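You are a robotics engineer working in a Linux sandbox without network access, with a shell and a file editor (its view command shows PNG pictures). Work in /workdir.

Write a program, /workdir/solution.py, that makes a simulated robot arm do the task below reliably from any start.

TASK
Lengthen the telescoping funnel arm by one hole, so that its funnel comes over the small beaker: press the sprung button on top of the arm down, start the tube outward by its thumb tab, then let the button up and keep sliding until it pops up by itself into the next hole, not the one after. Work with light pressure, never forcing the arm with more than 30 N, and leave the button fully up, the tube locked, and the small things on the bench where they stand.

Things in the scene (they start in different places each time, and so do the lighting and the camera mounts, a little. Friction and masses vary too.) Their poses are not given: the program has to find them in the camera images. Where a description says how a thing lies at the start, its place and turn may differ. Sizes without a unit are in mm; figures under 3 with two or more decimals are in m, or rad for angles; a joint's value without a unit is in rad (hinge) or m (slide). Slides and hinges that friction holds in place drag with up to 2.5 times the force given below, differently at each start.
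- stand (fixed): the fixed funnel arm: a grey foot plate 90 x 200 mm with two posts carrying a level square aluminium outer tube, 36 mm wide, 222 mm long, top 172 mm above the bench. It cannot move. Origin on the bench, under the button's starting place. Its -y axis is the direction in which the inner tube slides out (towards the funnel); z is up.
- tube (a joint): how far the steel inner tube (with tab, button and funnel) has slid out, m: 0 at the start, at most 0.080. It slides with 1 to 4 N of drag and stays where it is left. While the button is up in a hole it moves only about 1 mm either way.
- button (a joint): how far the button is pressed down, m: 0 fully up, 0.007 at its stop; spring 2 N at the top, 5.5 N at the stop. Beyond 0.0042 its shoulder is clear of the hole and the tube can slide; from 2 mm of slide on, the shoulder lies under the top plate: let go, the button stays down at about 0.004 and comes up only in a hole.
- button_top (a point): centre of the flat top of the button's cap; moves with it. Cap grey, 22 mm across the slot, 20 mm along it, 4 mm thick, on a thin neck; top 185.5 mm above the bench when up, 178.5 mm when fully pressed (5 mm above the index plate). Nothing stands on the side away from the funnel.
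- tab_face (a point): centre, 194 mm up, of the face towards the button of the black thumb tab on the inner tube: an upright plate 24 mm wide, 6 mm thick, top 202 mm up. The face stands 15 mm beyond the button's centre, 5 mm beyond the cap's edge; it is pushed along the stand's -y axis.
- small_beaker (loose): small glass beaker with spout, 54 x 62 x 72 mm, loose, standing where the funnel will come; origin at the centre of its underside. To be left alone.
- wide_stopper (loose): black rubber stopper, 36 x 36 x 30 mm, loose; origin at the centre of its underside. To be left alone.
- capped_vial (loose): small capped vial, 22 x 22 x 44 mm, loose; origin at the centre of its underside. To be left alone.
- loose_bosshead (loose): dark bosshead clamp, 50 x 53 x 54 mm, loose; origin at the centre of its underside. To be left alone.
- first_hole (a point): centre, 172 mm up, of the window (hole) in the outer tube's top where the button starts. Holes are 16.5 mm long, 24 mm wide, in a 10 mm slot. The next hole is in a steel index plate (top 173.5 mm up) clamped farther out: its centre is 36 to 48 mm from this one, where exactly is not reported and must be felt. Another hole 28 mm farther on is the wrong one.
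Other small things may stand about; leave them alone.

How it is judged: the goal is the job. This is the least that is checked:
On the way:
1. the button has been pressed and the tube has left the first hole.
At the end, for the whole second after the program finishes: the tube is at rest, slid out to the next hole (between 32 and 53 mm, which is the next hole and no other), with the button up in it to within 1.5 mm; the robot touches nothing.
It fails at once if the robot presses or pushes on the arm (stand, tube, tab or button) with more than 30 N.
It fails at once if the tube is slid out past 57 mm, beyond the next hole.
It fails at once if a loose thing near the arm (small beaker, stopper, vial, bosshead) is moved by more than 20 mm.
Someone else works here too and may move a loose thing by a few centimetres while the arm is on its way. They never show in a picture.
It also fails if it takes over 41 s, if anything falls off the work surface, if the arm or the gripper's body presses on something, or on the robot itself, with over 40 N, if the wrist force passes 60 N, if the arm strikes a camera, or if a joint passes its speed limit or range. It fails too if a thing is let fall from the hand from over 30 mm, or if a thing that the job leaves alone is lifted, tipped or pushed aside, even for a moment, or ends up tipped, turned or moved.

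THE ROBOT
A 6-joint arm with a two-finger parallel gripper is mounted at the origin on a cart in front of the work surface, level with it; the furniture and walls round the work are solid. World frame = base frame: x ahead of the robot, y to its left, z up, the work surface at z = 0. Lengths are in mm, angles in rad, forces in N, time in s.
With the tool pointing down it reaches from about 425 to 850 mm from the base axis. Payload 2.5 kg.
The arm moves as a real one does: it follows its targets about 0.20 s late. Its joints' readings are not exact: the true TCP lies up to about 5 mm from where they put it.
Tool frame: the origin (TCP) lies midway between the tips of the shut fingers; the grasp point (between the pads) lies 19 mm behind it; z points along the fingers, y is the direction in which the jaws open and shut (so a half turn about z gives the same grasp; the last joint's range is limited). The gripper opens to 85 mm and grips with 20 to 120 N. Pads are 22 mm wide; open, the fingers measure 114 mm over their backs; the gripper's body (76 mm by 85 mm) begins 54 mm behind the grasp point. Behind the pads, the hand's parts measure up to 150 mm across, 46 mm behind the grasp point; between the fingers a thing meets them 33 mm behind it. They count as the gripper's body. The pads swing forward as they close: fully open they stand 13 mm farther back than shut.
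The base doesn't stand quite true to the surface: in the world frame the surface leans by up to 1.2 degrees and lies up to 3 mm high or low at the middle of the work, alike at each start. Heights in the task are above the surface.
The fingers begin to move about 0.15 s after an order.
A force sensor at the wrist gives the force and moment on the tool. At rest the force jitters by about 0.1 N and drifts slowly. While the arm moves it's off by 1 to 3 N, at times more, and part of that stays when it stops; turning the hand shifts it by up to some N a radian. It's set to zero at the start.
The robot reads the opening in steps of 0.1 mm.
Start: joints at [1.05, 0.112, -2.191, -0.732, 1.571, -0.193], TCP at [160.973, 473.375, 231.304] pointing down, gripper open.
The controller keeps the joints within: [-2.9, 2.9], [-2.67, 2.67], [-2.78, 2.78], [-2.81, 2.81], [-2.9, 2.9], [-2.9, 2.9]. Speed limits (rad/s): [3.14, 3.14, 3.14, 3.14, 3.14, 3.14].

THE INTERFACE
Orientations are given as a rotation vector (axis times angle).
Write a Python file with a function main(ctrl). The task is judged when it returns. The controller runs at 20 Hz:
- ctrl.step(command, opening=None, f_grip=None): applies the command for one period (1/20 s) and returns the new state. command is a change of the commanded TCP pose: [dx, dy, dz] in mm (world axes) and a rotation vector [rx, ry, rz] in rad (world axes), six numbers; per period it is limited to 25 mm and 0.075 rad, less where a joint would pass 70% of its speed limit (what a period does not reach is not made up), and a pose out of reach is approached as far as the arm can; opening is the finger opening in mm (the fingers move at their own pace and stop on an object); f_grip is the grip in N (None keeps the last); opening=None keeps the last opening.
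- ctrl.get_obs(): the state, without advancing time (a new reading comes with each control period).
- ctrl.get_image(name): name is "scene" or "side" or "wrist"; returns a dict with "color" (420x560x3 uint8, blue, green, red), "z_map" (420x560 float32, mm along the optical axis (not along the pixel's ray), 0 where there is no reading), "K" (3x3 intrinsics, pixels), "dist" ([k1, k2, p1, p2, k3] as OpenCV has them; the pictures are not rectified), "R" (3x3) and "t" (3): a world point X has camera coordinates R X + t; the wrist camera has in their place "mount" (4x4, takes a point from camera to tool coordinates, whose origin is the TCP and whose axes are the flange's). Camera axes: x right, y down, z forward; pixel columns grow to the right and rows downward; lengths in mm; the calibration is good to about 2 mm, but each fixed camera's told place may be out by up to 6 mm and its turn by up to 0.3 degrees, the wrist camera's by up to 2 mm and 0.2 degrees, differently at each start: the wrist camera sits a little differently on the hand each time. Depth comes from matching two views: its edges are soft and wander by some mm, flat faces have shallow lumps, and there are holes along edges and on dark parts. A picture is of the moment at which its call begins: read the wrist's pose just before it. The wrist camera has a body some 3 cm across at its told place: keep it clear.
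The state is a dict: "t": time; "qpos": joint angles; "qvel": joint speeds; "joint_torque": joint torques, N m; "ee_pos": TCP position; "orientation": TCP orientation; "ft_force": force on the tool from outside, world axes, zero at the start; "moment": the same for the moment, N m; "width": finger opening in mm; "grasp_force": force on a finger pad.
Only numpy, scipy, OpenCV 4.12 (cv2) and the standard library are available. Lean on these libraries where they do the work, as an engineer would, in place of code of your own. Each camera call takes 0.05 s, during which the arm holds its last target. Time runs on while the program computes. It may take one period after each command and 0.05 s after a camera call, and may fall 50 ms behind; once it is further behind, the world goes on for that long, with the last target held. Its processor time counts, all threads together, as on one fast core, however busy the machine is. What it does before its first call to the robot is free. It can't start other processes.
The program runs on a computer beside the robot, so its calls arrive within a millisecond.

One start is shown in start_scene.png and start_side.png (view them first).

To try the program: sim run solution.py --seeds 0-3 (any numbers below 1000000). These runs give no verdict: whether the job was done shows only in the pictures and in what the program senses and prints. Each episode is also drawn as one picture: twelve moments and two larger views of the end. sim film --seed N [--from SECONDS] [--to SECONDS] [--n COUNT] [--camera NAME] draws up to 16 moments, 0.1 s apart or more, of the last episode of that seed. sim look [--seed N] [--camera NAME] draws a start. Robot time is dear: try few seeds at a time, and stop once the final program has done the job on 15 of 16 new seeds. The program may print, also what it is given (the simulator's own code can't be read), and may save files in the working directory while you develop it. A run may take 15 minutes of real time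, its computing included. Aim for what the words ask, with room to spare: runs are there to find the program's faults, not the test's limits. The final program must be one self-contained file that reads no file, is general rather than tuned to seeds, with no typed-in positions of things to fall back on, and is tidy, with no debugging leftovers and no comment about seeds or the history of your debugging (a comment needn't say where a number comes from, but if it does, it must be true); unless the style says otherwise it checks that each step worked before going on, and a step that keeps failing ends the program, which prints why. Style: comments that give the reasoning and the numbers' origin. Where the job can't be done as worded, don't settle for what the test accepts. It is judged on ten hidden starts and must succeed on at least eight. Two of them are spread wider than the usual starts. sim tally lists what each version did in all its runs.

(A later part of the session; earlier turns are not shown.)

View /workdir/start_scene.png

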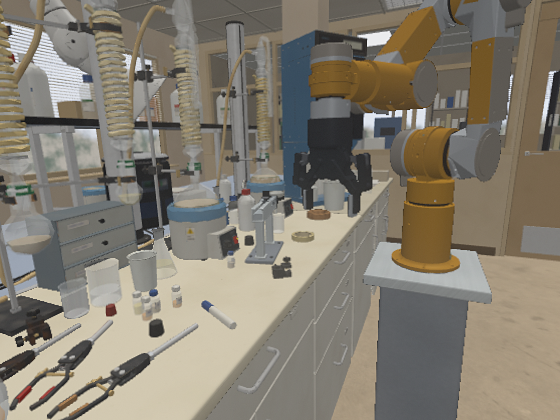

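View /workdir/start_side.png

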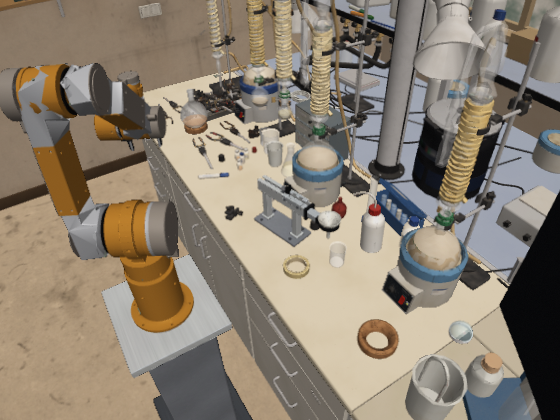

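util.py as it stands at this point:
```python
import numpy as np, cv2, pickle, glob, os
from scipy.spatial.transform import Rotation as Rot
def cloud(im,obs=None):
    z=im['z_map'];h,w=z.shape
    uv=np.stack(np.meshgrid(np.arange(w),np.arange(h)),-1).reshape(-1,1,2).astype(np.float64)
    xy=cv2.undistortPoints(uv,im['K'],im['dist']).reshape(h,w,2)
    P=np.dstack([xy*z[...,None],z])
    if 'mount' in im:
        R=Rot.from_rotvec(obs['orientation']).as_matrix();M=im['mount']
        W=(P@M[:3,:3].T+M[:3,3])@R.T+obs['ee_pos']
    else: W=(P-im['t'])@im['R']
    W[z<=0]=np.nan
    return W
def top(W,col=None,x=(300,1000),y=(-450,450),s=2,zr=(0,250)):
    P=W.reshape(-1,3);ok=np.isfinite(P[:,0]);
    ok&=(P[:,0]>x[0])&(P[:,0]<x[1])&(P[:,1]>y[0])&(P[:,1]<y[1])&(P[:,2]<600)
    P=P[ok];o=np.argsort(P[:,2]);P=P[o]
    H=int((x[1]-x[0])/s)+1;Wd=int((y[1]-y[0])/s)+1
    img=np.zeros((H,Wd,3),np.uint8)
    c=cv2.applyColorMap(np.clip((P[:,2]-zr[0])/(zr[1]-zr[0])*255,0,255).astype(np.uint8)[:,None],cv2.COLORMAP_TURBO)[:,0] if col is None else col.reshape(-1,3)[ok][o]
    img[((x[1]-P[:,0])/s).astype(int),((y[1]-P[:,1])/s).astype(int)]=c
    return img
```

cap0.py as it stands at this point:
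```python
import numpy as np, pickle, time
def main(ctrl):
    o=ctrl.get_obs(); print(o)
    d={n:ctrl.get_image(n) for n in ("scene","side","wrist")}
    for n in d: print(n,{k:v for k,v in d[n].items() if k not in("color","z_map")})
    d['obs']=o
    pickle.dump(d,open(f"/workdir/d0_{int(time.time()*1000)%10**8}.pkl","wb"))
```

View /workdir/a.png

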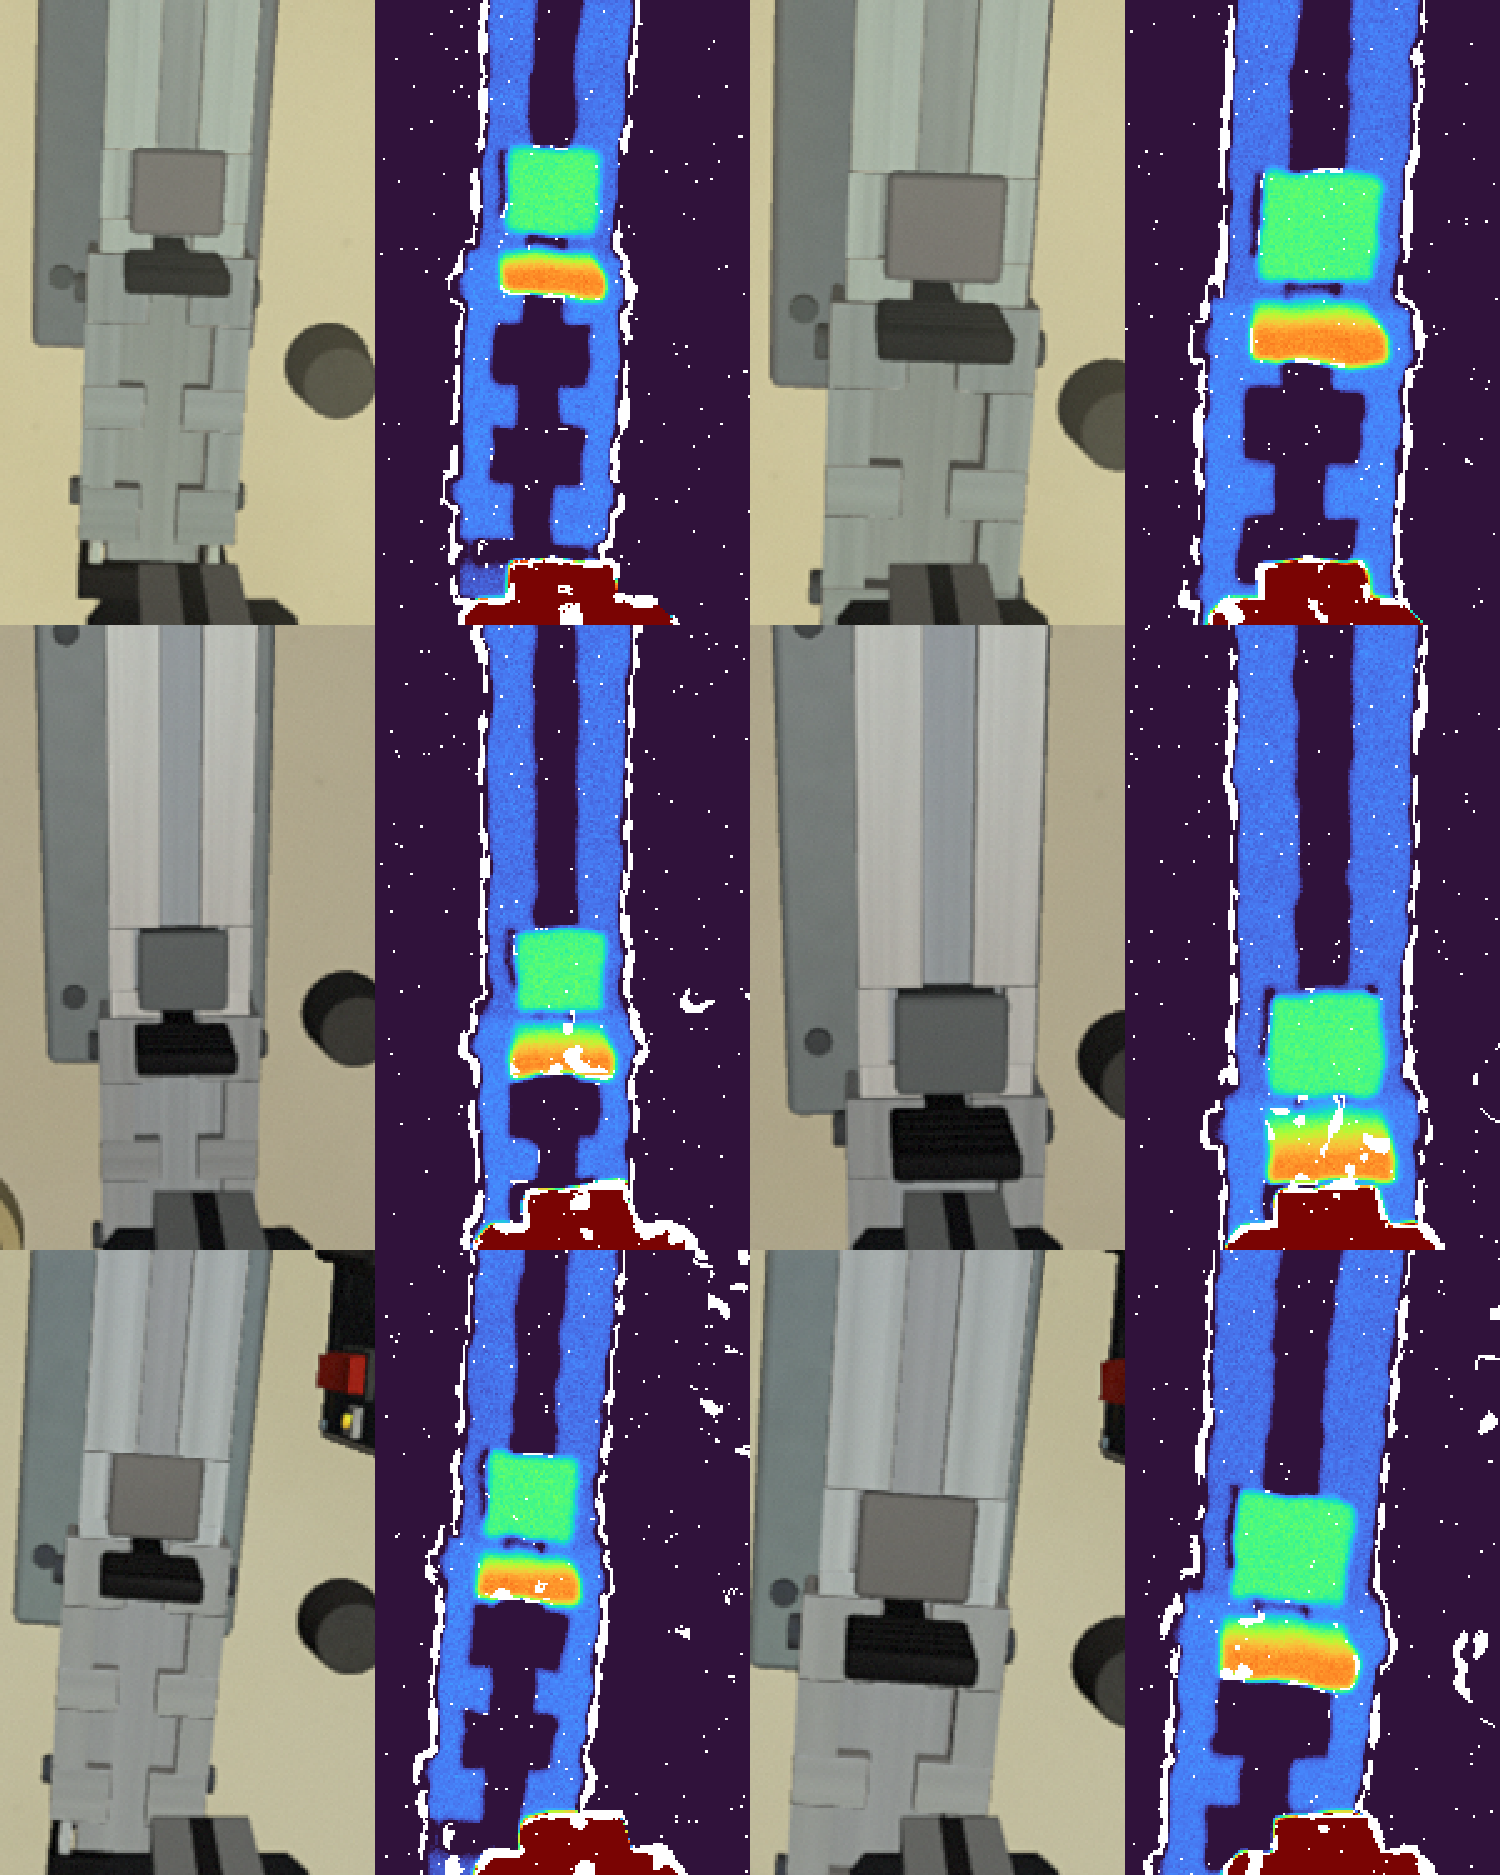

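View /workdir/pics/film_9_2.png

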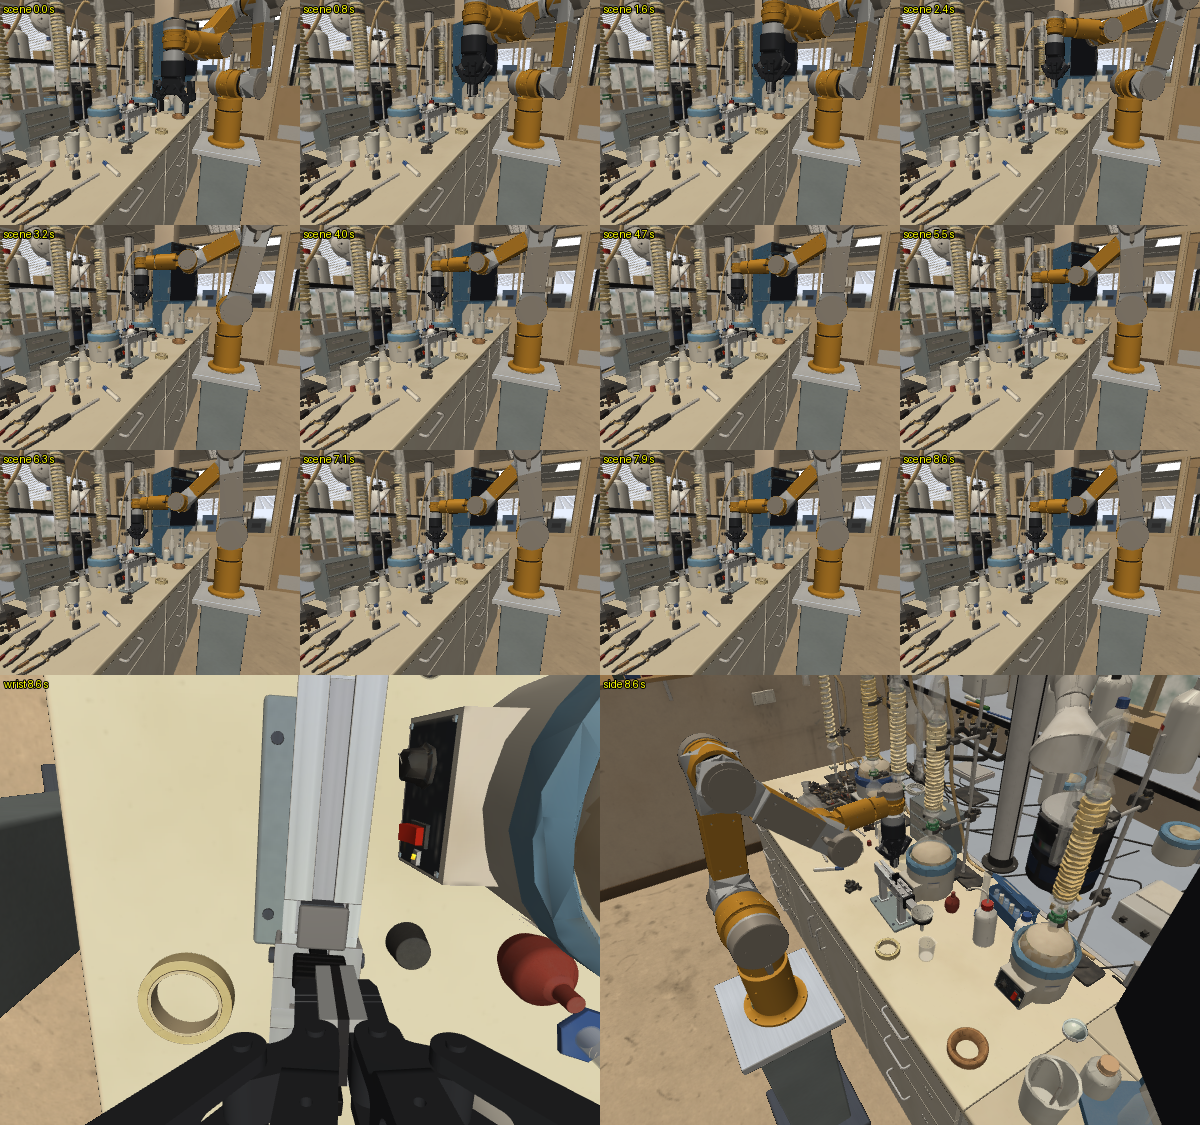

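```bash
cd /workdir; cat > solution.py <<'E'
"""Lengthen the telescoping funnel arm by one hole.

The shut fingers, pointing down, serve as a thumb: their tip presses the button and their
22 mm wide flat side faces the tab. The wrist camera then trails behind the button, where
the tab cannot hide it. The cameras find the button; the tab, the button's stop and the next
hole are found by feel; a last picture confirms that the button is up in the right hole.

Lengths are in mm, forces in N, times in s.
"""
from collections import namedtuple

import cv2
import numpy as np
from scipy.spatial.transform import Rotation

DT = 0.05
UP = np.array([0.0, 0.0, 1.0])

# From the task's description.
TUBE_TOP = 172.0            # above the bench
CAP_RISE = 185.5 - TUBE_TOP  # the cap's top above the tube's, button up
TAB_RISE = 202.0 - TUBE_TOP
STROKE = 7.0                # the button's travel to its stop
TAB_AHEAD = 15.0            # from the button's centre to the tab's face
HALF_PAD = 11.0             # from the TCP to the fingers' flat side
NEXT_HOLE = (36.0, 48.0)    # range of the next hole's distance
TIME_LIMIT = 41.0

FEEL_SPEED = 4.0
SLIDE_SPEED = 5.0
TOUCH_FORCE = 8.0
STOP_FORCE = 9.0
LOCK_RISE = 6.0
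MAX_FORCE = 20.0
START_SLIDE = 10.0
CAP_CLEARANCE = 3.0

# cap: centre of the cap's top; out: unit vector along which the tube slides out;
# rise: the cap's top above the outer tube's top.
Sighting = namedtuple("Sighting", "cap out rise")


class StepFailed(Exception):
    """A step did not do what it should; the message says why."""


# ---------------------------------------------------------------- seeing

def point_cloud(image, state=None, stride=1):
    """World points (N x 3) of a depth picture; the wrist camera needs the robot's state."""
    rows, cols = np.nonzero(image["z_map"][::stride, ::stride])
    rows, cols = rows * stride, cols * stride
    pixels = np.column_stack([cols, rows]).astype(np.float32)
    rays = cv2.undistortPoints(pixels[:, None], image["K"], image["dist"])[:, 0]
    points = np.column_stack([rays, np.ones(len(rays))]) * image["z_map"][rows, cols, None]
    if "mount" not in image:
        return (points - image["t"]) @ image["R"]
    in_tool = points @ image["mount"][:3, :3].T + image["mount"][:3, 3]
    return Rotation.from_rotvec(state["orientation"]).apply(in_tool) + state["ee_pos"]


def plan_view(points, corner, shape, cell):
    """Image (rows: x, columns: y) that is 1 in each cell that holds a point."""
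    index = np.floor((points[:, :2] - corner) / cell).astype(int)
    index = index[np.all((index >= 0) & (index < shape), axis=1)]
    view = np.zeros(shape, np.uint8)
    view[index[:, 0], index[:, 1]] = 1
    return view


def find_bar(points):
    """Middle and axis (of either sign) of the funnel arm, roughly, from the fixed cameras.

    It is the only long, narrow, free-standing thing at the tube's height, so a bar-shaped
    filter with a negative surround is tried at all turns, over the robot's reach.
    """
    cell, corner, shape = 5.0, np.array([250.0, -600.0]), (130, 240)
    z = points[:, 2]
    level = plan_view(points[abs(z - TUBE_TOP) < 20], corner, shape, cell)
    level = cv2.morphologyEx(level, cv2.MORPH_CLOSE, np.ones((2, 2))).astype(np.float32)
    # What goes on upward past the tab's top is other apparatus and counts against a place.
    taller = plan_view(points[(z > TUBE_TOP + 50) & (z < TUBE_TOP + 130)], corner, shape, cell)
    dx, dy = np.mgrid[-36:37, -36:37] * cell
    best = (-np.inf, None, None)
    for angle in np.radians(np.arange(0, 180, 4)):
        axis = np.array([np.cos(angle), np.sin(angle), 0.0])
        along, across = abs(dx * axis[0] + dy * axis[1]), abs(dy * axis[0] - dx * axis[1])
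        # 300 mm: the 222 mm outer tube and the funnel beyond it.
        bar = ((along < 150) & (across < 20)).astype(np.float32)
        surround = ((along < 175) & (across > 35) & (across < 60)).astype(np.float32)
        score = (cv2.filter2D(level - taller, -1, bar / bar.sum(), borderType=cv2.BORDER_CONSTANT)
                 - cv2.filter2D(level, -1, surround / surround.sum(),
                                borderType=cv2.BORDER_CONSTANT))
        peak = np.unravel_index(score.argmax(), shape)
        if score[peak] > best[0]:
            best = (score[peak], np.append(corner + (np.array(peak) + 0.5) * cell, TUBE_TOP), axis)
    if best[0] < 0.3:
        raise StepFailed("the fixed cameras show no free-standing bar at the tube's height")
    return best[1], best[2]


def find_button(points, near, axis):
    """Sighting of the button in a wrist picture, or None; the tube lies about along near, axis.

    Colours change with the lighting, so only heights are used: the cap is a flat patch of
    about 22 x 20 mm above the tube's top, with the still higher tab next to it.
    """
    side = np.cross(UP, axis)
    points = points[(abs((points - near) @ side) < 50) & (abs((points - near) @ axis) < 200)]
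    top = points[abs(points[:, 2] - TUBE_TOP) < 10, 2]
    if len(top) < 500:
        return None
    rise = points[:, 2] - np.median(top)
    rails, tab = points[abs(rise) < 4], points[abs(rise - TAB_RISE) < 8]
    # This band holds the cap whether it is up (13.5 mm) or held under the plate (9.5 mm).
    raised = points[(rise > 6) & (rise < 18)]
    corner = near[:2] - 200
    view = cv2.morphologyEx(plan_view(raised, corner, (400, 400), 1.0), cv2.MORPH_CLOSE,
                            np.ones((3, 3)))
    view = cv2.morphologyEx(view, cv2.MORPH_OPEN, np.ones((7, 7)))  # drops the tab's face
    _, _, stats, centroids = cv2.connectedComponentsWithStats(view)
    for area, centroid in zip(stats[1:, cv2.CC_STAT_AREA], centroids[1:]):
        centre = corner + centroid[::-1] + 0.5
        by_cap = tab[np.linalg.norm(tab[:, :2] - centre, axis=1) < 30]
        on_cap = raised[np.linalg.norm(raised[:, :2] - centre, axis=1) < 7]
        if 330 < area < 600 and len(by_cap) > 30 and len(on_cap) > 30:
            cap = np.append(centre, np.median(on_cap[:, 2]))
            return fit_tube(rails, cap, axis * np.sign((by_cap.mean(axis=0) - cap) @ axis))
    return None


def fit_tube(rails, cap, out):
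    """Sighting with the tube's direction and slope fitted to the points of its top, or None."""
    out = np.append(out[:2], 0.0) / np.linalg.norm(out[:2])
    side = np.cross(UP, out)
    along, across = (rails - cap) @ out, (rails - cap) @ side
    slices = []
    # Only behind the cap: ahead of it lies the index plate, which is 1.5 mm higher.
    for s in np.arange(-115.0, -14.0, 5.0):
        inside = (abs(along - s) < 2.5) & (abs(across) < 35)
        if inside.sum() > 40:
            left, right = np.percentile(across[inside], [3, 97])
            if 28 < right - left < 44:  # both edges of the 36 mm wide tube are in view
                slices.append((s, (left + right) / 2, np.median(rails[inside, 2])))
    if len(slices) < 6:
        return None
    slices = np.array(slices)
    turn = theilslopes(slices[:, 1], slices[:, 0]).slope
    slope, top = theilslopes(slices[:, 2], slices[:, 0], method="joint")[:2]
    out = out + turn * side + slope * UP
    return Sighting(cap, out / np.linalg.norm(out), cap[2] - top)


# ---------------------------------------------------------------- moving

class Hand:
    """The gripper, shut and pointing down."""

    def __init__(self, ctrl):
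        self.ctrl = ctrl
        self.state = ctrl.get_obs()
        self.bias = np.zeros(3)

    @property
    def pos(self):
        return self.state["ee_pos"]

    @property
    def force(self):
        return self.state["ft_force"] - self.bias

    def step(self, shift=(0.0, 0.0, 0.0), turn=0.0):
        self.state = self.ctrl.step([*shift, 0.0, 0.0, turn], opening=0.0, f_grip=60.0)

    def settle(self, seconds=0.35):
        """Hold still until the arm, which follows 0.2 s late, has caught up."""
        for _ in range(round(seconds / DT)):
            self.step()

    def tare(self):
        """Zero the force at rest, out of contact: each move leaves an offset in it."""
        readings = []
        for _ in range(3):
            self.step()
            readings.append(self.state["ft_force"])
        self.bias = np.mean(readings, axis=0)

    def shift(self, shift, seconds, turn=0.0):
        """Move by shift (and turn about the vertical), starting and ending smoothly."""
        progress = (1 - np.cos(np.linspace(0, np.pi, round(seconds / DT) + 1))) / 2
        for part in np.diff(progress):
            self.step(part * shift, part * turn)

    def go(self, target, out):
        """From rest, go through free space to target, the camera trailing (tool x = -out)."""
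        tool_x = Rotation.from_rotvec(self.state["orientation"]).as_matrix()[:, 0]
        turn = np.arctan2(-out[1], -out[0]) - np.arctan2(tool_x[1], tool_x[0])
        shift = target - self.pos
        self.shift(shift, 0.5 + max(np.linalg.norm(shift) / 250, abs(turn) / 0.8), turn)
        self.settle()

    def feel(self, direction, speed, reach, limit):
        """Creep along direction until it resists with limit N; where that was, or None."""
        for _ in range(int(reach / (speed * DT))):
            self.step(direction * speed * DT)
            if -self.force @ direction > limit:
                return self.pos
            if np.linalg.norm(self.force) > MAX_FORCE:
                raise StepFailed("unexpected force on the fingers")
        return None

    def look(self, near, axis):
        for _ in range(3):
            self.state = self.ctrl.get_obs()
            points = point_cloud(self.ctrl.get_image("wrist"), self.state)
            seen = find_button(points, near, axis)
            self.step()
            if seen is not None:
                return seen
        raise StepFailed("the wrist camera does not show the button and its tab")


def main(ctrl):
    hand = Hand(ctrl)
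    middle, axis = find_bar(np.vstack([point_cloud(ctrl.get_image(n)) for n in ("scene", "side")]))
    out = -axis
    hand.shift(70 * UP, 0.6)
    hand.go(middle + 10 * out + 170 * UP, out)
    seen = hand.look(middle, out); print(middle, axis, seen, hand.state['t'])
    hand.go(seen.cap + 15 * seen.out + 70 * UP, seen.out)
    seen = hand.look(seen.cap, seen.out); print(seen, hand.state['t'])
    out = seen.out
    hand.go(seen.cap - 1 * out + 6 * UP, out)
    hand.tare()
    print('tab', hand.state['t'])
    p = hand.feel(out, FEEL_SPEED, 12, TOUCH_FORCE); print(p - seen.cap)
    hand.shift(-2.5 * out, 0.2); hand.settle()
    print('press', hand.state['t'])
    p = hand.feel(-UP, FEEL_SPEED, 18, STOP_FORCE); print(p - seen.cap)
    hand.shift(1.5 * UP, 0.15); hand.settle()
    print('start', hand.state['t'])
    hand.feel(out, SLIDE_SPEED, 12, 18)
    hand.shift(-1.5 * out, 0.2); hand.shift(10 * UP, 0.6); hand.settle()
    print('slide', hand.state['t'])
    p = hand.feel(out, SLIDE_SPEED, 41, 14); print(p - seen.cap)
    hand.shift(-4 * out, 0.3); hand.settle()
    hand.go(hand.pos + 15 * UP, out)
    hand.go(hand.pos + 15 * out + 50 * UP, out)
    s2 = hand.look(seen.cap, out); print(s2, (s2.cap - seen.cap) @ out)
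    hand.ctrl.seen = seen
E
sed -i 's/^from scipy.spatial.transform import Rotation/&\nfrom scipy.stats import theilslopes/' solution.py
cat > mk.sh <<'E'
# builds dbg.py = solution + recorder
sed 's/^def main(ctrl)/def real_main(ctrl)/' ${1:-solution.py} > dbg.py
cat >> dbg.py <<'F'

import pickle
class Rec:
    def __init__(s,c): s.c=c; s.log=[]; s.ims=[]; s.cmd=np.zeros(3)
    def step(s,cmd,**k):
        o=s.c.step(cmd,**k); s.cmd=s.cmd+np.array(cmd[:3]); s.log.append((s.cmd,o)); return o
    def get_obs(s): return s.c.get_obs()
    def get_image(s,n):
        o=s.c.get_obs(); im=s.c.get_image(n); s.ims.append((n,o,im)); return im
def main(ctrl):
    r=Rec(ctrl)
    try: real_main(r)
    finally:
        name="/workdir/logs/%d.pkl"%(r.ims[0][2]['t'][0]*100); print(name)
        pickle.dump((r.log,r.ims),open(name,'wb'))
F
E
mkdir -p logs; sh mk.sh
python3 - <<'E'
from solution import *
import glob,pickle,time
for f in glob.glob('d[01]_*.pkl'):
    d=pickle.load(open(f,'rb'));t=time.process_time()
    m,a=find_bar(np.vstack([point_cloud(d[n]) for n in('scene','side')]));print(m,a.round(2),time.process_time()-t)
    for o,im in d.get('w',[]):
        t=time.process_time();print('   ',find_button(point_cloud(im,o),m,-a),round(time.process_time()-t,3))
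E
```

```text
[492.5 -37.5 172. ] [-0.1   0.99  0.  ] 0.581069077
[492.5  97.5 172. ] [0.03 1.   0.  ] 0.611171717
[432.5 -52.5 172. ] [-0.03  1.    0.  ] 0.734821739
[467.5 -12.5 172. ] [-0.31  0.95  0.  ] 0.6025657149999999
    Sighting(cap=array([456.0617849 ,  13.76430206, 180.44363559]), out=array([ 0.29931149, -0.95413725, -0.00589387]), rise=np.float64(13.701141596819298)) 0.265
    Sighting(cap=array([456.14936248,  11.26593807, 180.41558258]), out=array([ 0.30042291, -0.95378041, -0.00700082]), rise=np.float64(13.709941882198137)) 0.242
    None 0.173
[437.5  42.5 172. ] [-0.24  0.97  0.  ] 0.7831663090000003
    Sighting(cap=array([420.25056948,  82.31207289, 180.58613497]), out=array([ 0.19435146, -0.98091196, -0.00626415]), rise=np.float64(13.706341832252434)) 0.099
    Sighting(cap=array([420.046875  ,  82.18526786, 180.53768337]), out=array([ 0.19688838, -0.98040843, -0.00585526]), rise=np.float64(13.616717794340559)) 0.206
    Sighting(cap=array([419.98689139,  80.23970037, 180.37750978]), out=array([ 0.20077375, -0.97961977, -0.00591693]), rise=np.float64(13.520902324858184)) 0.218
[467.5 -12.5 172. ] [-0.31  0.95  0.  ] 0.8096179169999997
[437.5  42.5 172. ] [-0.24  0.97  0.  ] 0.6821454420000004
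[492.5  97.5 172. ] [0.03 1.   0.  ] 0.5601569140000002
    Sighting(cap=array([487.65990991, 128.26351351, 180.30619529]), out=array([-0.06261575, -0.99797844, -0.01087687]), rise=np.float64(13.800827664371553)) 0.077
    Sighting(cap=array([487.43531828, 127.137577  , 180.24960526]), out=array([-0.05066089, -0.99868066, -0.00839118]), rise=np.float64(13.65781396301864)) 0.249
    Sighting(cap=array([486.83993115, 125.71600688, 180.2862827 ]), out=array([-0.05402764, -0.99851752, -0.00661627]), rise=np.float64(13.658124332509146)) 0.231
[447.5 177.5 172. ] [0.1  0.99 0.  ] 0.7624004939999995
```

```bash
cd /workdir; sed -i 's/abs(points\[:, 2\] - TUBE_TOP) < 10/abs(points[:, 2] - TUBE_TOP) < 15/' solution.py; sh mk.sh; sim run dbg.py --seeds 0-1
cat > plot.py <<'E'
import sys,pickle,numpy as np,cv2
from scipy.spatial.transform import Rotation as R
rows=[]
for f in sys.argv[1:]:
    log,ims=pickle.load(open(f,'rb'))
    t=np.array([o['t'] for c,o in log]);P=np.array([o['ee_pos'] for c,o in log]);F=np.array([o['ft_force'] for c,o in log]);C=np.array([c for c,o in log])
    out=-R.from_rotvec(log[-1][1]['orientation']).as_matrix()[:,0];B=np.array([out,np.cross([0,0,1],out),[0,0,1]])
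    i0=np.argmax((P[:,2]<200));F=(F-F[i0+12])@B.T;P=(P-P[i0+12])@B.T
    H=400 if len(sys.argv)<5 else 220;img=np.full((H,1600,3),255,np.uint8)
    X=lambda t:((t-7)*1600/28).astype(int);Y=lambda v:(H/2-v*H/50).astype(int)
    for v in range(-25,26,5):cv2.line(img,(0,int(H/2-v*H/50)),(1600,int(H/2-v*H/50)),(200,200,200) if v else (90,90,90))
    for s in range(8,36):x=int((s-7)*1600/28);cv2.line(img,(x,0),(x,H),(230,230,230));cv2.putText(img,str(s),(x,H-3),0,.4,(0,0,0))
    for v,c in((-F[:,0],(0,0,255)),(F[:,1],(0,170,0)),(F[:,2],(255,0,0)),(P[:,0]/2-25*0,(180,180,255)),(P[:,2],(255,200,120))):
        cv2.polylines(img,[np.c_[X(t),Y(v)].astype(np.int32)],False,c,1,cv2.LINE_AA)
    cv2.putText(img,f,(5,15),0,.5,(0,0,0));rows.append(img)
cv2.imwrite('a.png',np.vstack(rows))
E
python3 plot.py logs/*.pkl
```

View /workdir/a.png

```text
seed 0: stopped at 12.38 s: the program stopped with an error, or used up its computing time (12.38 s, 0.13 s of it while the program computed)
  peaks (forces smoothed over 0.04 s; joint_speed as a share of its limit): {'wrist_N': 19.66, 'joint_speed': 0.37}
  printed:
    Traceback (most recent call last):
      File "/workdir/dbg.py", line 263, in main
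        try: real_main(r)
             ~~~~~~~~~^^^
      File "/workdir/dbg.py", line 243, in real_main
        hand.feel(out, SLIDE_SPEED, 12, 18)
        ~~~~~~~~~^^^^^^^^^^^^^^^^^^^^^^^^^^
      File "/workdir/dbg.py", line 210, in feel
        raise StepFailed("unexpected force on the fingers")
    program.StepFailed: unexpected force on the fingers
    [467.5 -12.5 172. ] [-0.30901699  0.95105652  0.        ] Sighting(cap=array([456.56103286,  13.37558685, 180.6244556 ]), out=array([ 0.31056126, -0.95051008, -0.00907112]), rise=np.float64(13.924785846859095)) 4.1333
    Sighting(cap=array([456.19748146,  12.26811022, 180.26077883]), out=array([ 0.29928722, -0.9541409 , -0.00650449]), rise=np.float64(13.48378965286372)) 5.5333
    tab 6.7833
    [ 1.01817473 -3.45725017  5.26475435]
    press 9.0333
    [ 2.67109264 -2.98996131 -0.16250416]
    start 11.5833
    /workdir/logs/40879.pkl
seed 1: stopped at 12.10 s: the program stopped with an error, or used up its computing time (12.1 s, 0.1 s of it while the program computed)
  peaks (forces smoothed over 0.04 s; joint_speed as a share of its limit): {'wrist_N': 19.71, 'joint_speed': 0.37}
  printed:
    Traceback (most recent call last):
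      File "/workdir/dbg.py", line 263, in main
        try: real_main(r)
             ~~~~~~~~~^^^
      File "/workdir/dbg.py", line 243, in real_main
        hand.feel(out, SLIDE_SPEED, 12, 18)
        ~~~~~~~~~^^^^^^^^^^^^^^^^^^^^^^^^^^
      File "/workdir/dbg.py", line 210, in feel
        raise StepFailed("unexpected force on the fingers")
    program.StepFailed: unexpected force on the fingers
    [437.5  42.5 172. ] [-0.2419219   0.97029573  0.        ] Sighting(cap=array([419.79126214,  82.19417476, 180.55965784]), out=array([ 0.19798802, -0.98016428, -0.00887232]), rise=np.float64(13.775799408304664)) 3.85
    Sighting(cap=array([420.65097437,  79.85784382, 180.36416909]), out=array([ 0.19524378, -0.98072534, -0.00759404]), rise=np.float64(13.599376090400341)) 5.25
    tab 6.5
    [ 0.43420181 -3.22899361  5.35354828]
    press 8.75
    [ 0.429938   -3.1787475  -0.35850861]
    start 10.95
    /workdir/logs/45490.pkl
seed 0 drawn, picture: /workdir/pics/film_11_0.png
seed 1 drawn, picture: /workdir/pics/film_11_1.png
2 run
```

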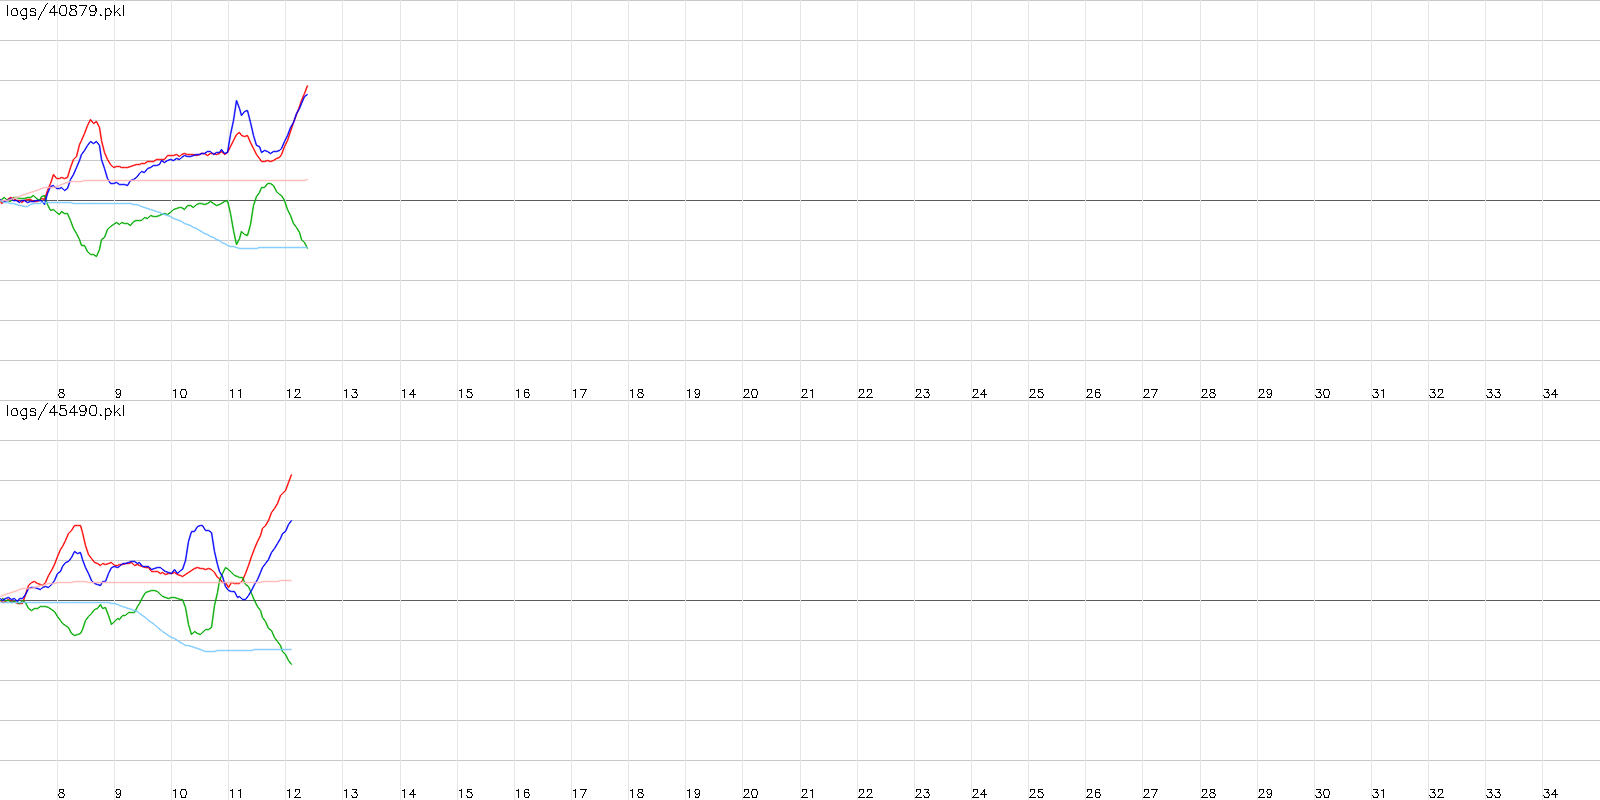

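```bash
cd /workdir; cat > tab.py <<'E'
import sys,pickle,numpy as np
from scipy.spatial.transform import Rotation as R
np.set_printoptions(precision=2,suppress=True,floatmode='fixed',sign=' ',linewidth=200)
log,ims=pickle.load(open(sys.argv[1],'rb'));t0,t1,k=float(sys.argv[2]),float(sys.argv[3]),int(sys.argv[4])
L=[l for l in log if t0<=l[1]['t']<=t1];c0,o0=L[0]
out=-R.from_rotvec(o0['orientation']).as_matrix()[:,0];out[2]=0;B=np.array([out,np.cross([0,0,1],out),[0,0,1]])
for c,o in L[::k]:print('%.2f'%o['t'],B@(c-c0),B@(o['ee_pos']-o0['ee_pos']),B@(o['ft_force']-o0['ft_force']),B@(o['moment']-o0['moment']),B@(R.from_rotvec(o['orientation'])*R.from_rotvec(o0['orientation']).inv()).as_rotvec()*1000,o['width'])
E
python3 tab.py logs/40879.pkl 6.7 13 2; sim film --seed 0 --from 8 --to 12.3 --n 4 --camera wrist
python3 - <<'E'
from util import *
np.set_printoptions(precision=1,suppress=True)
for f in glob.glob('logs/*.pkl'):
    log,ims=pickle.load(open(f,'rb'))
    n,o,im=ims[2]
    W=cloud(im,dict(orientation=np.zeros(3),ee_pos=np.zeros(3))).reshape(-1,3);W=W[W[:,2]<20]
    for z in range(-50,8,3):
        p=W[(abs(W[:,2]-z)<1.5)&(abs(W[:,1])<20)]
        if len(p)>5:print(z,len(p),np.percentile(p[:,0],[5,50,95]),np.percentile(p[:,1],[2,98]))
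E
```

```text
6.73 [ 0.00  0.00  0.00] [ 0.00  0.00  0.00] [ 0.00  0.00  0.00] [ 0.00  0.00  0.00] [ 0.00  0.00  0.00] 0.0
6.83 [ 0.20 -0.00 -0.00] [-0.06 -0.08 -0.18] [-0.30 -0.27 -0.08] [-0.00 -0.01  0.00] [-0.19  0.10 -0.03] 0.0
6.93 [ 0.60 -0.00 -0.00] [-0.09 -0.14 -0.32] [-0.21 -0.02 -0.03] [-0.00 -0.01  0.00] [-0.41  0.22 -0.04] 0.0
7.03 [ 1.00 -0.00 -0.01] [-0.10 -0.16 -0.45] [ 0.23 -0.03 -0.24] [-0.01 -0.01  0.01] [-0.67  0.35 -0.03] 0.0
7.13 [ 1.40 -0.00 -0.01] [-0.12 -0.20 -0.60] [-0.33 -0.26 -0.21] [ 0.01 -0.00  0.01] [-0.95  0.53 -0.05] 0.0
7.23 [ 1.80 -0.00 -0.01] [ 0.24 -0.34 -0.74] [-0.45  0.13 -0.26] [ 0.01 -0.01 -0.01] [-1.24  0.66  0.34] 0.0
7.33 [ 2.20 -0.00 -0.01] [ 0.73 -0.52 -0.88] [-0.11  0.01 -0.46] [ 0.00 -0.00  0.00] [-1.52  0.80  0.23] 0.0
7.43 [ 2.60 -0.00 -0.02] [ 1.21 -0.70 -1.02] [-0.21  0.00 -0.25] [ 0.01 -0.02  0.01] [-1.78  0.94  0.08] 0.0
7.53 [ 3.00 -0.00 -0.02] [ 1.80 -0.56 -0.86] [-0.25  0.21 -0.35] [ 0.01 -0.01  0.01] [-1.40  0.73 -0.03] 0.0
7.63 [ 3.40 -0.00 -0.02] [ 2.34 -0.39 -0.69] [-0.09  0.10 -0.28] [ 0.02 -0.01  0.01] [-1.00  0.53 -0.07] 0.0
7.73 [ 3.80 -0.00 -0.02] [ 2.82 -0.31 -0.60] [-0.42  0.24 -0.23] [ 0.01 -0.01 -0.00] [-0.78  0.41 -0.08] 0.0
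7.83 [ 4.20 -0.00 -0.03] [ 3.08 -0.25 -0.59] [-1.44 -0.66  0.61] [-0.12  0.22 -0.01] [-0.56  0.77  0.04] -0.0
7.93 [ 4.60 -0.00 -0.03] [ 3.15 -0.21 -0.62] [-3.36 -1.34  1.63] [-0.32  0.55 -0.02] [-0.34  1.36  0.38] -0.0
8.03 [ 5.00 -0.00 -0.03] [ 3.62 -0.21 -0.62] [-2.85 -1.98  1.31] [-0.36  0.54 -0.01] [-0.36  1.31  0.33] -0.0
8.13 [ 5.40 -0.00 -0.04] [ 4.11 -0.19 -0.62] [-2.90 -1.78  0.98] [-0.38  0.55 -0.01] [-0.34  1.27  0.20] -0.0
8.23 [ 5.80 -0.00 -0.04] [ 4.43 -0.17 -0.62] [-4.24 -2.70  2.37] [-0.57  0.77 -0.02] [-0.20  1.59  0.17] -0.0
8.33 [ 6.20 -0.00 -0.04] [ 4.55 -0.15 -0.64] [-5.67 -4.38  3.92] [-0.87  1.12 -0.04] [ 0.01  2.12  0.38] -0.0
8.43 [ 6.60 -0.00 -0.04] [ 4.66 -0.12 -0.65] [-7.61 -5.83  5.47] [-1.11  1.44 -0.05] [ 0.23  2.58  0.63] -0.0
8.53 [ 6.43 -0.00 -0.04] [ 4.76 -0.09 -0.67] [-9.48 -6.55  6.65] [-1.29  1.74 -0.06] [ 0.43  3.09  0.91] -0.0
8.63 [ 4.67 -0.00 -0.03] [ 4.81 -0.09 -0.68] [-9.77 -6.97  6.86] [-1.39  1.83 -0.06] [ 0.49  3.24  1.03] -0.0
8.73 [ 4.30 -0.00 -0.03] [ 4.80 -0.09 -0.68] [-9.22 -6.32  6.58] [-1.31  1.73 -0.06] [ 0.40  3.08  1.16] -0.0
8.83 [ 4.30 -0.00 -0.03] [ 4.78 -0.09 -0.69] [-6.16 -4.86  3.78] [-0.94  1.14 -0.04] [-0.11  2.09  0.69] -0.0
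8.93 [ 4.30 -0.00 -0.03] [ 4.76 -0.06 -0.71] [-4.71 -3.53  1.93] [-0.64  0.85 -0.03] [-0.29  1.78  0.33] -0.0
9.03 [ 4.30 -0.00 -0.03] [ 4.76 -0.07 -0.71] [-4.36 -2.98  2.02] [-0.60  0.82 -0.03] [-0.37  1.62  0.15] -0.0
9.13 [ 4.30 -0.00 -0.43] [ 4.76 -0.06 -0.70] [-4.33 -3.02  1.71] [-0.59  0.78 -0.02] [-0.40  1.57  0.08] -0.0
9.23 [ 4.30 -0.00 -0.83] [ 4.76 -0.06 -0.70] [-4.26 -3.08  1.66] [-0.58  0.79 -0.03] [-0.40  1.56  0.04] -0.0
9.33 [ 4.30 -0.00 -1.23] [ 4.76  0.03 -0.78] [-4.48 -2.80  2.39] [-0.58  0.83 -0.02] [-0.36  1.68  0.07] -0.0
9.43 [ 4.30 -0.00 -1.63] [ 4.76  0.21 -0.94] [-4.65 -2.73  3.18] [-0.55  0.88 -0.01] [ 0.24  1.57  0.16] -0.0
9.53 [ 4.30 -0.00 -2.03] [ 4.76  0.39 -1.15] [-4.77 -2.38  3.24] [-0.50  0.92 -0.01] [ 0.81  1.47  0.26] -0.0
9.63 [ 4.30 -0.00 -2.43] [ 4.76  0.55 -1.39] [-5.06 -2.12  3.91] [-0.46  0.95 -0.01] [ 1.32  1.40  0.35] -0.0
9.73 [ 4.30 -0.00 -2.83] [ 4.76  0.70 -1.64] [-5.32 -2.21  4.16] [-0.40  0.98 -0.01] [ 1.79  1.33  0.44] -0.0
9.83 [ 4.30 -0.00 -3.23] [ 4.76  0.84 -1.91] [-5.29 -2.01  4.75] [-0.37  1.02  0.00] [ 2.20  1.28  0.51] -0.0
9.93 [ 4.30 -0.00 -3.63] [ 4.76  0.95 -2.20] [-5.73 -1.94  4.71] [-0.32  1.03 -0.01] [ 2.56  1.23  0.58] -0.0
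10.03 [ 4.30 -0.00 -4.03] [ 4.76  1.06 -2.51] [-5.80 -1.37  4.75] [-0.28  1.05 -0.00] [ 2.88  1.20  0.63] -0.0
10.13 [ 4.30 -0.00 -4.43] [ 4.76  1.15 -2.82] [-5.63 -1.13  4.95] [-0.24  1.07 -0.00] [ 3.15  1.16  0.68] -0.0
10.23 [ 4.30 -0.00 -4.83] [ 4.75  1.23 -3.16] [-5.98 -1.31  5.36] [-0.21  1.09  0.00] [ 3.38  1.15  0.73] -0.0
10.33 [ 4.30 -0.00 -5.23] [ 4.75  1.30 -3.50] [-5.83 -0.83  5.20] [-0.18  1.09  0.01] [ 3.58  1.13  0.77] -0.0
10.43 [ 4.30 -0.00 -5.63] [ 4.75  1.35 -3.85] [-5.81 -0.75  5.45] [-0.16  1.11  0.01] [ 3.75  1.12  0.79] -0.0
10.53 [ 4.30 -0.00 -6.03] [ 4.75  1.40 -4.21] [-6.02 -0.57  5.58] [-0.13  1.12  0.01] [ 3.88  1.11  0.82] -0.0
10.63 [ 4.30 -0.00 -6.43] [ 4.75  1.44 -4.57] [-5.78 -0.54  5.84] [-0.11  1.13  0.02] [ 4.01  1.10  0.84] -0.0
10.73 [ 4.30 -0.00 -6.83] [ 4.74  1.48 -4.95] [-5.96 -0.55  5.45] [-0.10  1.13  0.01] [ 4.10  1.10  0.88] -0.0
10.83 [ 4.30 -0.00 -7.23] [ 4.74  1.51 -5.32] [-6.06 -0.68  5.74] [-0.08  1.15  0.01] [ 4.19  1.10  0.89] -0.0
10.93 [ 4.30 -0.00 -7.63] [ 4.74  1.54 -5.70] [-5.95 -0.38  5.60] [-0.07  1.14  0.02] [ 4.26  1.10  0.91] -0.0
11.03 [ 4.30 -0.00 -8.03] [ 4.75  1.58 -6.06] [-6.83 -1.87  7.98] [-0.35  1.32  0.00] [ 4.42  1.06  0.90] -0.0
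11.13 [ 4.30 -0.00 -7.85] [ 4.76  1.66 -6.15] [-8.36 -5.76 12.20] [-1.14  1.66 -0.00] [ 5.00  0.51  1.02] -0.0
11.23 [ 4.30 -0.00 -6.73] [ 4.75  1.71 -6.28] [-8.17 -4.06 10.41] [-0.83  1.52  0.00] [ 5.17  0.46  1.12] -0.0
11.33 [ 4.30 -0.00 -6.73] [ 4.76  1.71 -6.28] [-8.22 -4.66 10.98] [-0.90  1.56  0.01] [ 5.18  0.48  1.09] -0.0
11.43 [ 4.30 -0.00 -6.73] [ 4.74  1.66 -6.26] [-6.61 -0.88  7.86] [-0.18  1.21  0.04] [ 4.91  0.76  1.08] -0.0
11.53 [ 4.30 -0.00 -6.73] [ 4.73  1.63 -6.25] [-5.34  0.79  6.48] [ 0.23  1.03  0.05] [ 4.74  0.93  1.07] 0.0
11.63 [ 4.55 -0.00 -6.73] [ 4.73  1.62 -6.24] [-5.00  1.42  5.96] [ 0.35  0.96  0.04] [ 4.68  0.99  1.05] 0.0
11.73 [ 5.05 -0.00 -6.73] [ 4.73  1.61 -6.24] [-5.00  1.93  5.63] [ 0.38  0.95  0.05] [ 4.65  1.01  1.06] 0.0
11.83 [ 5.55 -0.00 -6.74] [ 4.73  1.63 -6.24] [-5.42  0.90  5.86] [ 0.22  1.02  0.04] [ 4.53  1.05  1.05] 0.0
11.93 [ 6.05 -0.00 -6.74] [ 4.74  1.64 -6.24] [-5.83  0.42  6.31] [ 0.07  1.14  0.04] [ 4.46  1.19  1.01] -0.0
12.03 [ 6.55 -0.00 -6.74] [ 4.75  1.66 -6.24] [-7.63 -1.33  7.84] [-0.24  1.50  0.03] [ 4.76  2.05  1.42] -0.0
12.13 [ 7.05 -0.00 -6.75] [ 4.76  1.68 -6.24] [-9.87 -3.07  9.53] [-0.57  1.87  0.01] [ 5.12  3.00  1.77] -0.0
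12.23 [ 7.55 -0.00 -6.75] [ 4.80  1.70 -6.24] [-11.81  -4.28  11.25] [-0.86  2.22 -0.00] [ 5.47  3.94  2.06] 0.0
12.33 [ 8.05 -0.00 -6.75] [ 4.86  1.72 -6.24] [-13.47  -5.44  12.73] [-1.11  2.52 -0.02] [ 5.82  4.87  2.33] -0.0
picture: /workdir/pics/part_0_0.png
-50 1323 [-7.2 11.5 12.6] [-19.2  19.1]
-47 1328 [-4.1 11.8 13.7] [-19.1  18.9]
-44 842 [-1.9 11.9 13.8] [-19.2  18.6]
-41 484 [-5.1 11.5 13.1] [-17.9  15.2]
-38 961 [-8.3  6.6 11.7] [-12.    9.5]
-35 361 [ 0.8 11.  11.8] [-13.8  10.7]
-32 312 [ 0.9 11.  11.8] [-14.   13.7]
-29 417 [ 6.8  9.6 11.5] [-13.6  11.7]
-26 398 [ 6.5 10.4 11.4] [-13.6  11.7]
-23 406 [ 6.2 10.5 11.5] [-13.7  12.5]
-20 410 [ 6.1  7.6 11.5] [-14.3  11.6]
-17 390 [ 6.4  8.6 11.5] [-13.7  11.9]
-14 329 [ 6.3 10.2 11.6] [-13.8  12. ]
-11 278 [ 6.1 10.5 11.5] [-13.2  11.9]
-8 190 [ 5.  10.8 11.4] [-13.9  12.2]
-5 95 [-0.2 10.2 10.9] [-14.7  14.2]
-2 32 [-8.7  4.9  9.7] [-15.1  14.6]
1 31 [-11.7   4.2   8.6] [-15.2  10.1]
4 24 [-7.7  1.7  7.1] [-15.4   7.3]
7 17 [-9.2 -0.2  5.6] [-15.5  11.7]
-50 1168 [-7.8 11.  12.4] [-19.1  19.3]
-47 1283 [-6.1 11.4 13.5] [-18.5  19.2]
-44 829 [-3.3 11.5 13.5] [-18.1  18.7]
-41 447 [-6.2 10.1 12.6] [-17.6  15.3]
-38 867 [-8.1  7.6 11.4] [-12.1  11. ]
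-35 352 [ 1.4 10.8 11.5] [-12.6  13.1]
-32 346 [ 6.  10.8 11.5] [-12.2  13.1]
-29 434 [ 5.9 10.4 11.3] [-11.9  13.5]
-26 400 [ 6.3 10.  11.2] [-11.8  13.2]
-23 348 [ 5.3 10.  11.2] [-11.9  14. ]
-20 328 [ 3.5  9.9 11.1] [-12.2  13.1]
-17 370 [ 3.3  9.  11. ] [-12.2  14.8]
-14 352 [ 5.8  9.5 11. ] [-11.5  13. ]
-11 299 [ 5.9 10.3 11.2] [-11.2  13.5]
-8 210 [ 3.6 10.6 11.3] [-12.5  11.8]
-5 75 [-25.3  10.   10.7] [-17.5  15.6]
-2 39 [-19.    7.5   9.7] [-15.1  12.5]
1 23 [-4.6  2.5  8.2] [-12.3  17.3]
4 26 [-9.7  5.9  6.9] [-12.7  15.3]
7 23 [-16.2   0.8   5.3] [-13.5  16.6]
```

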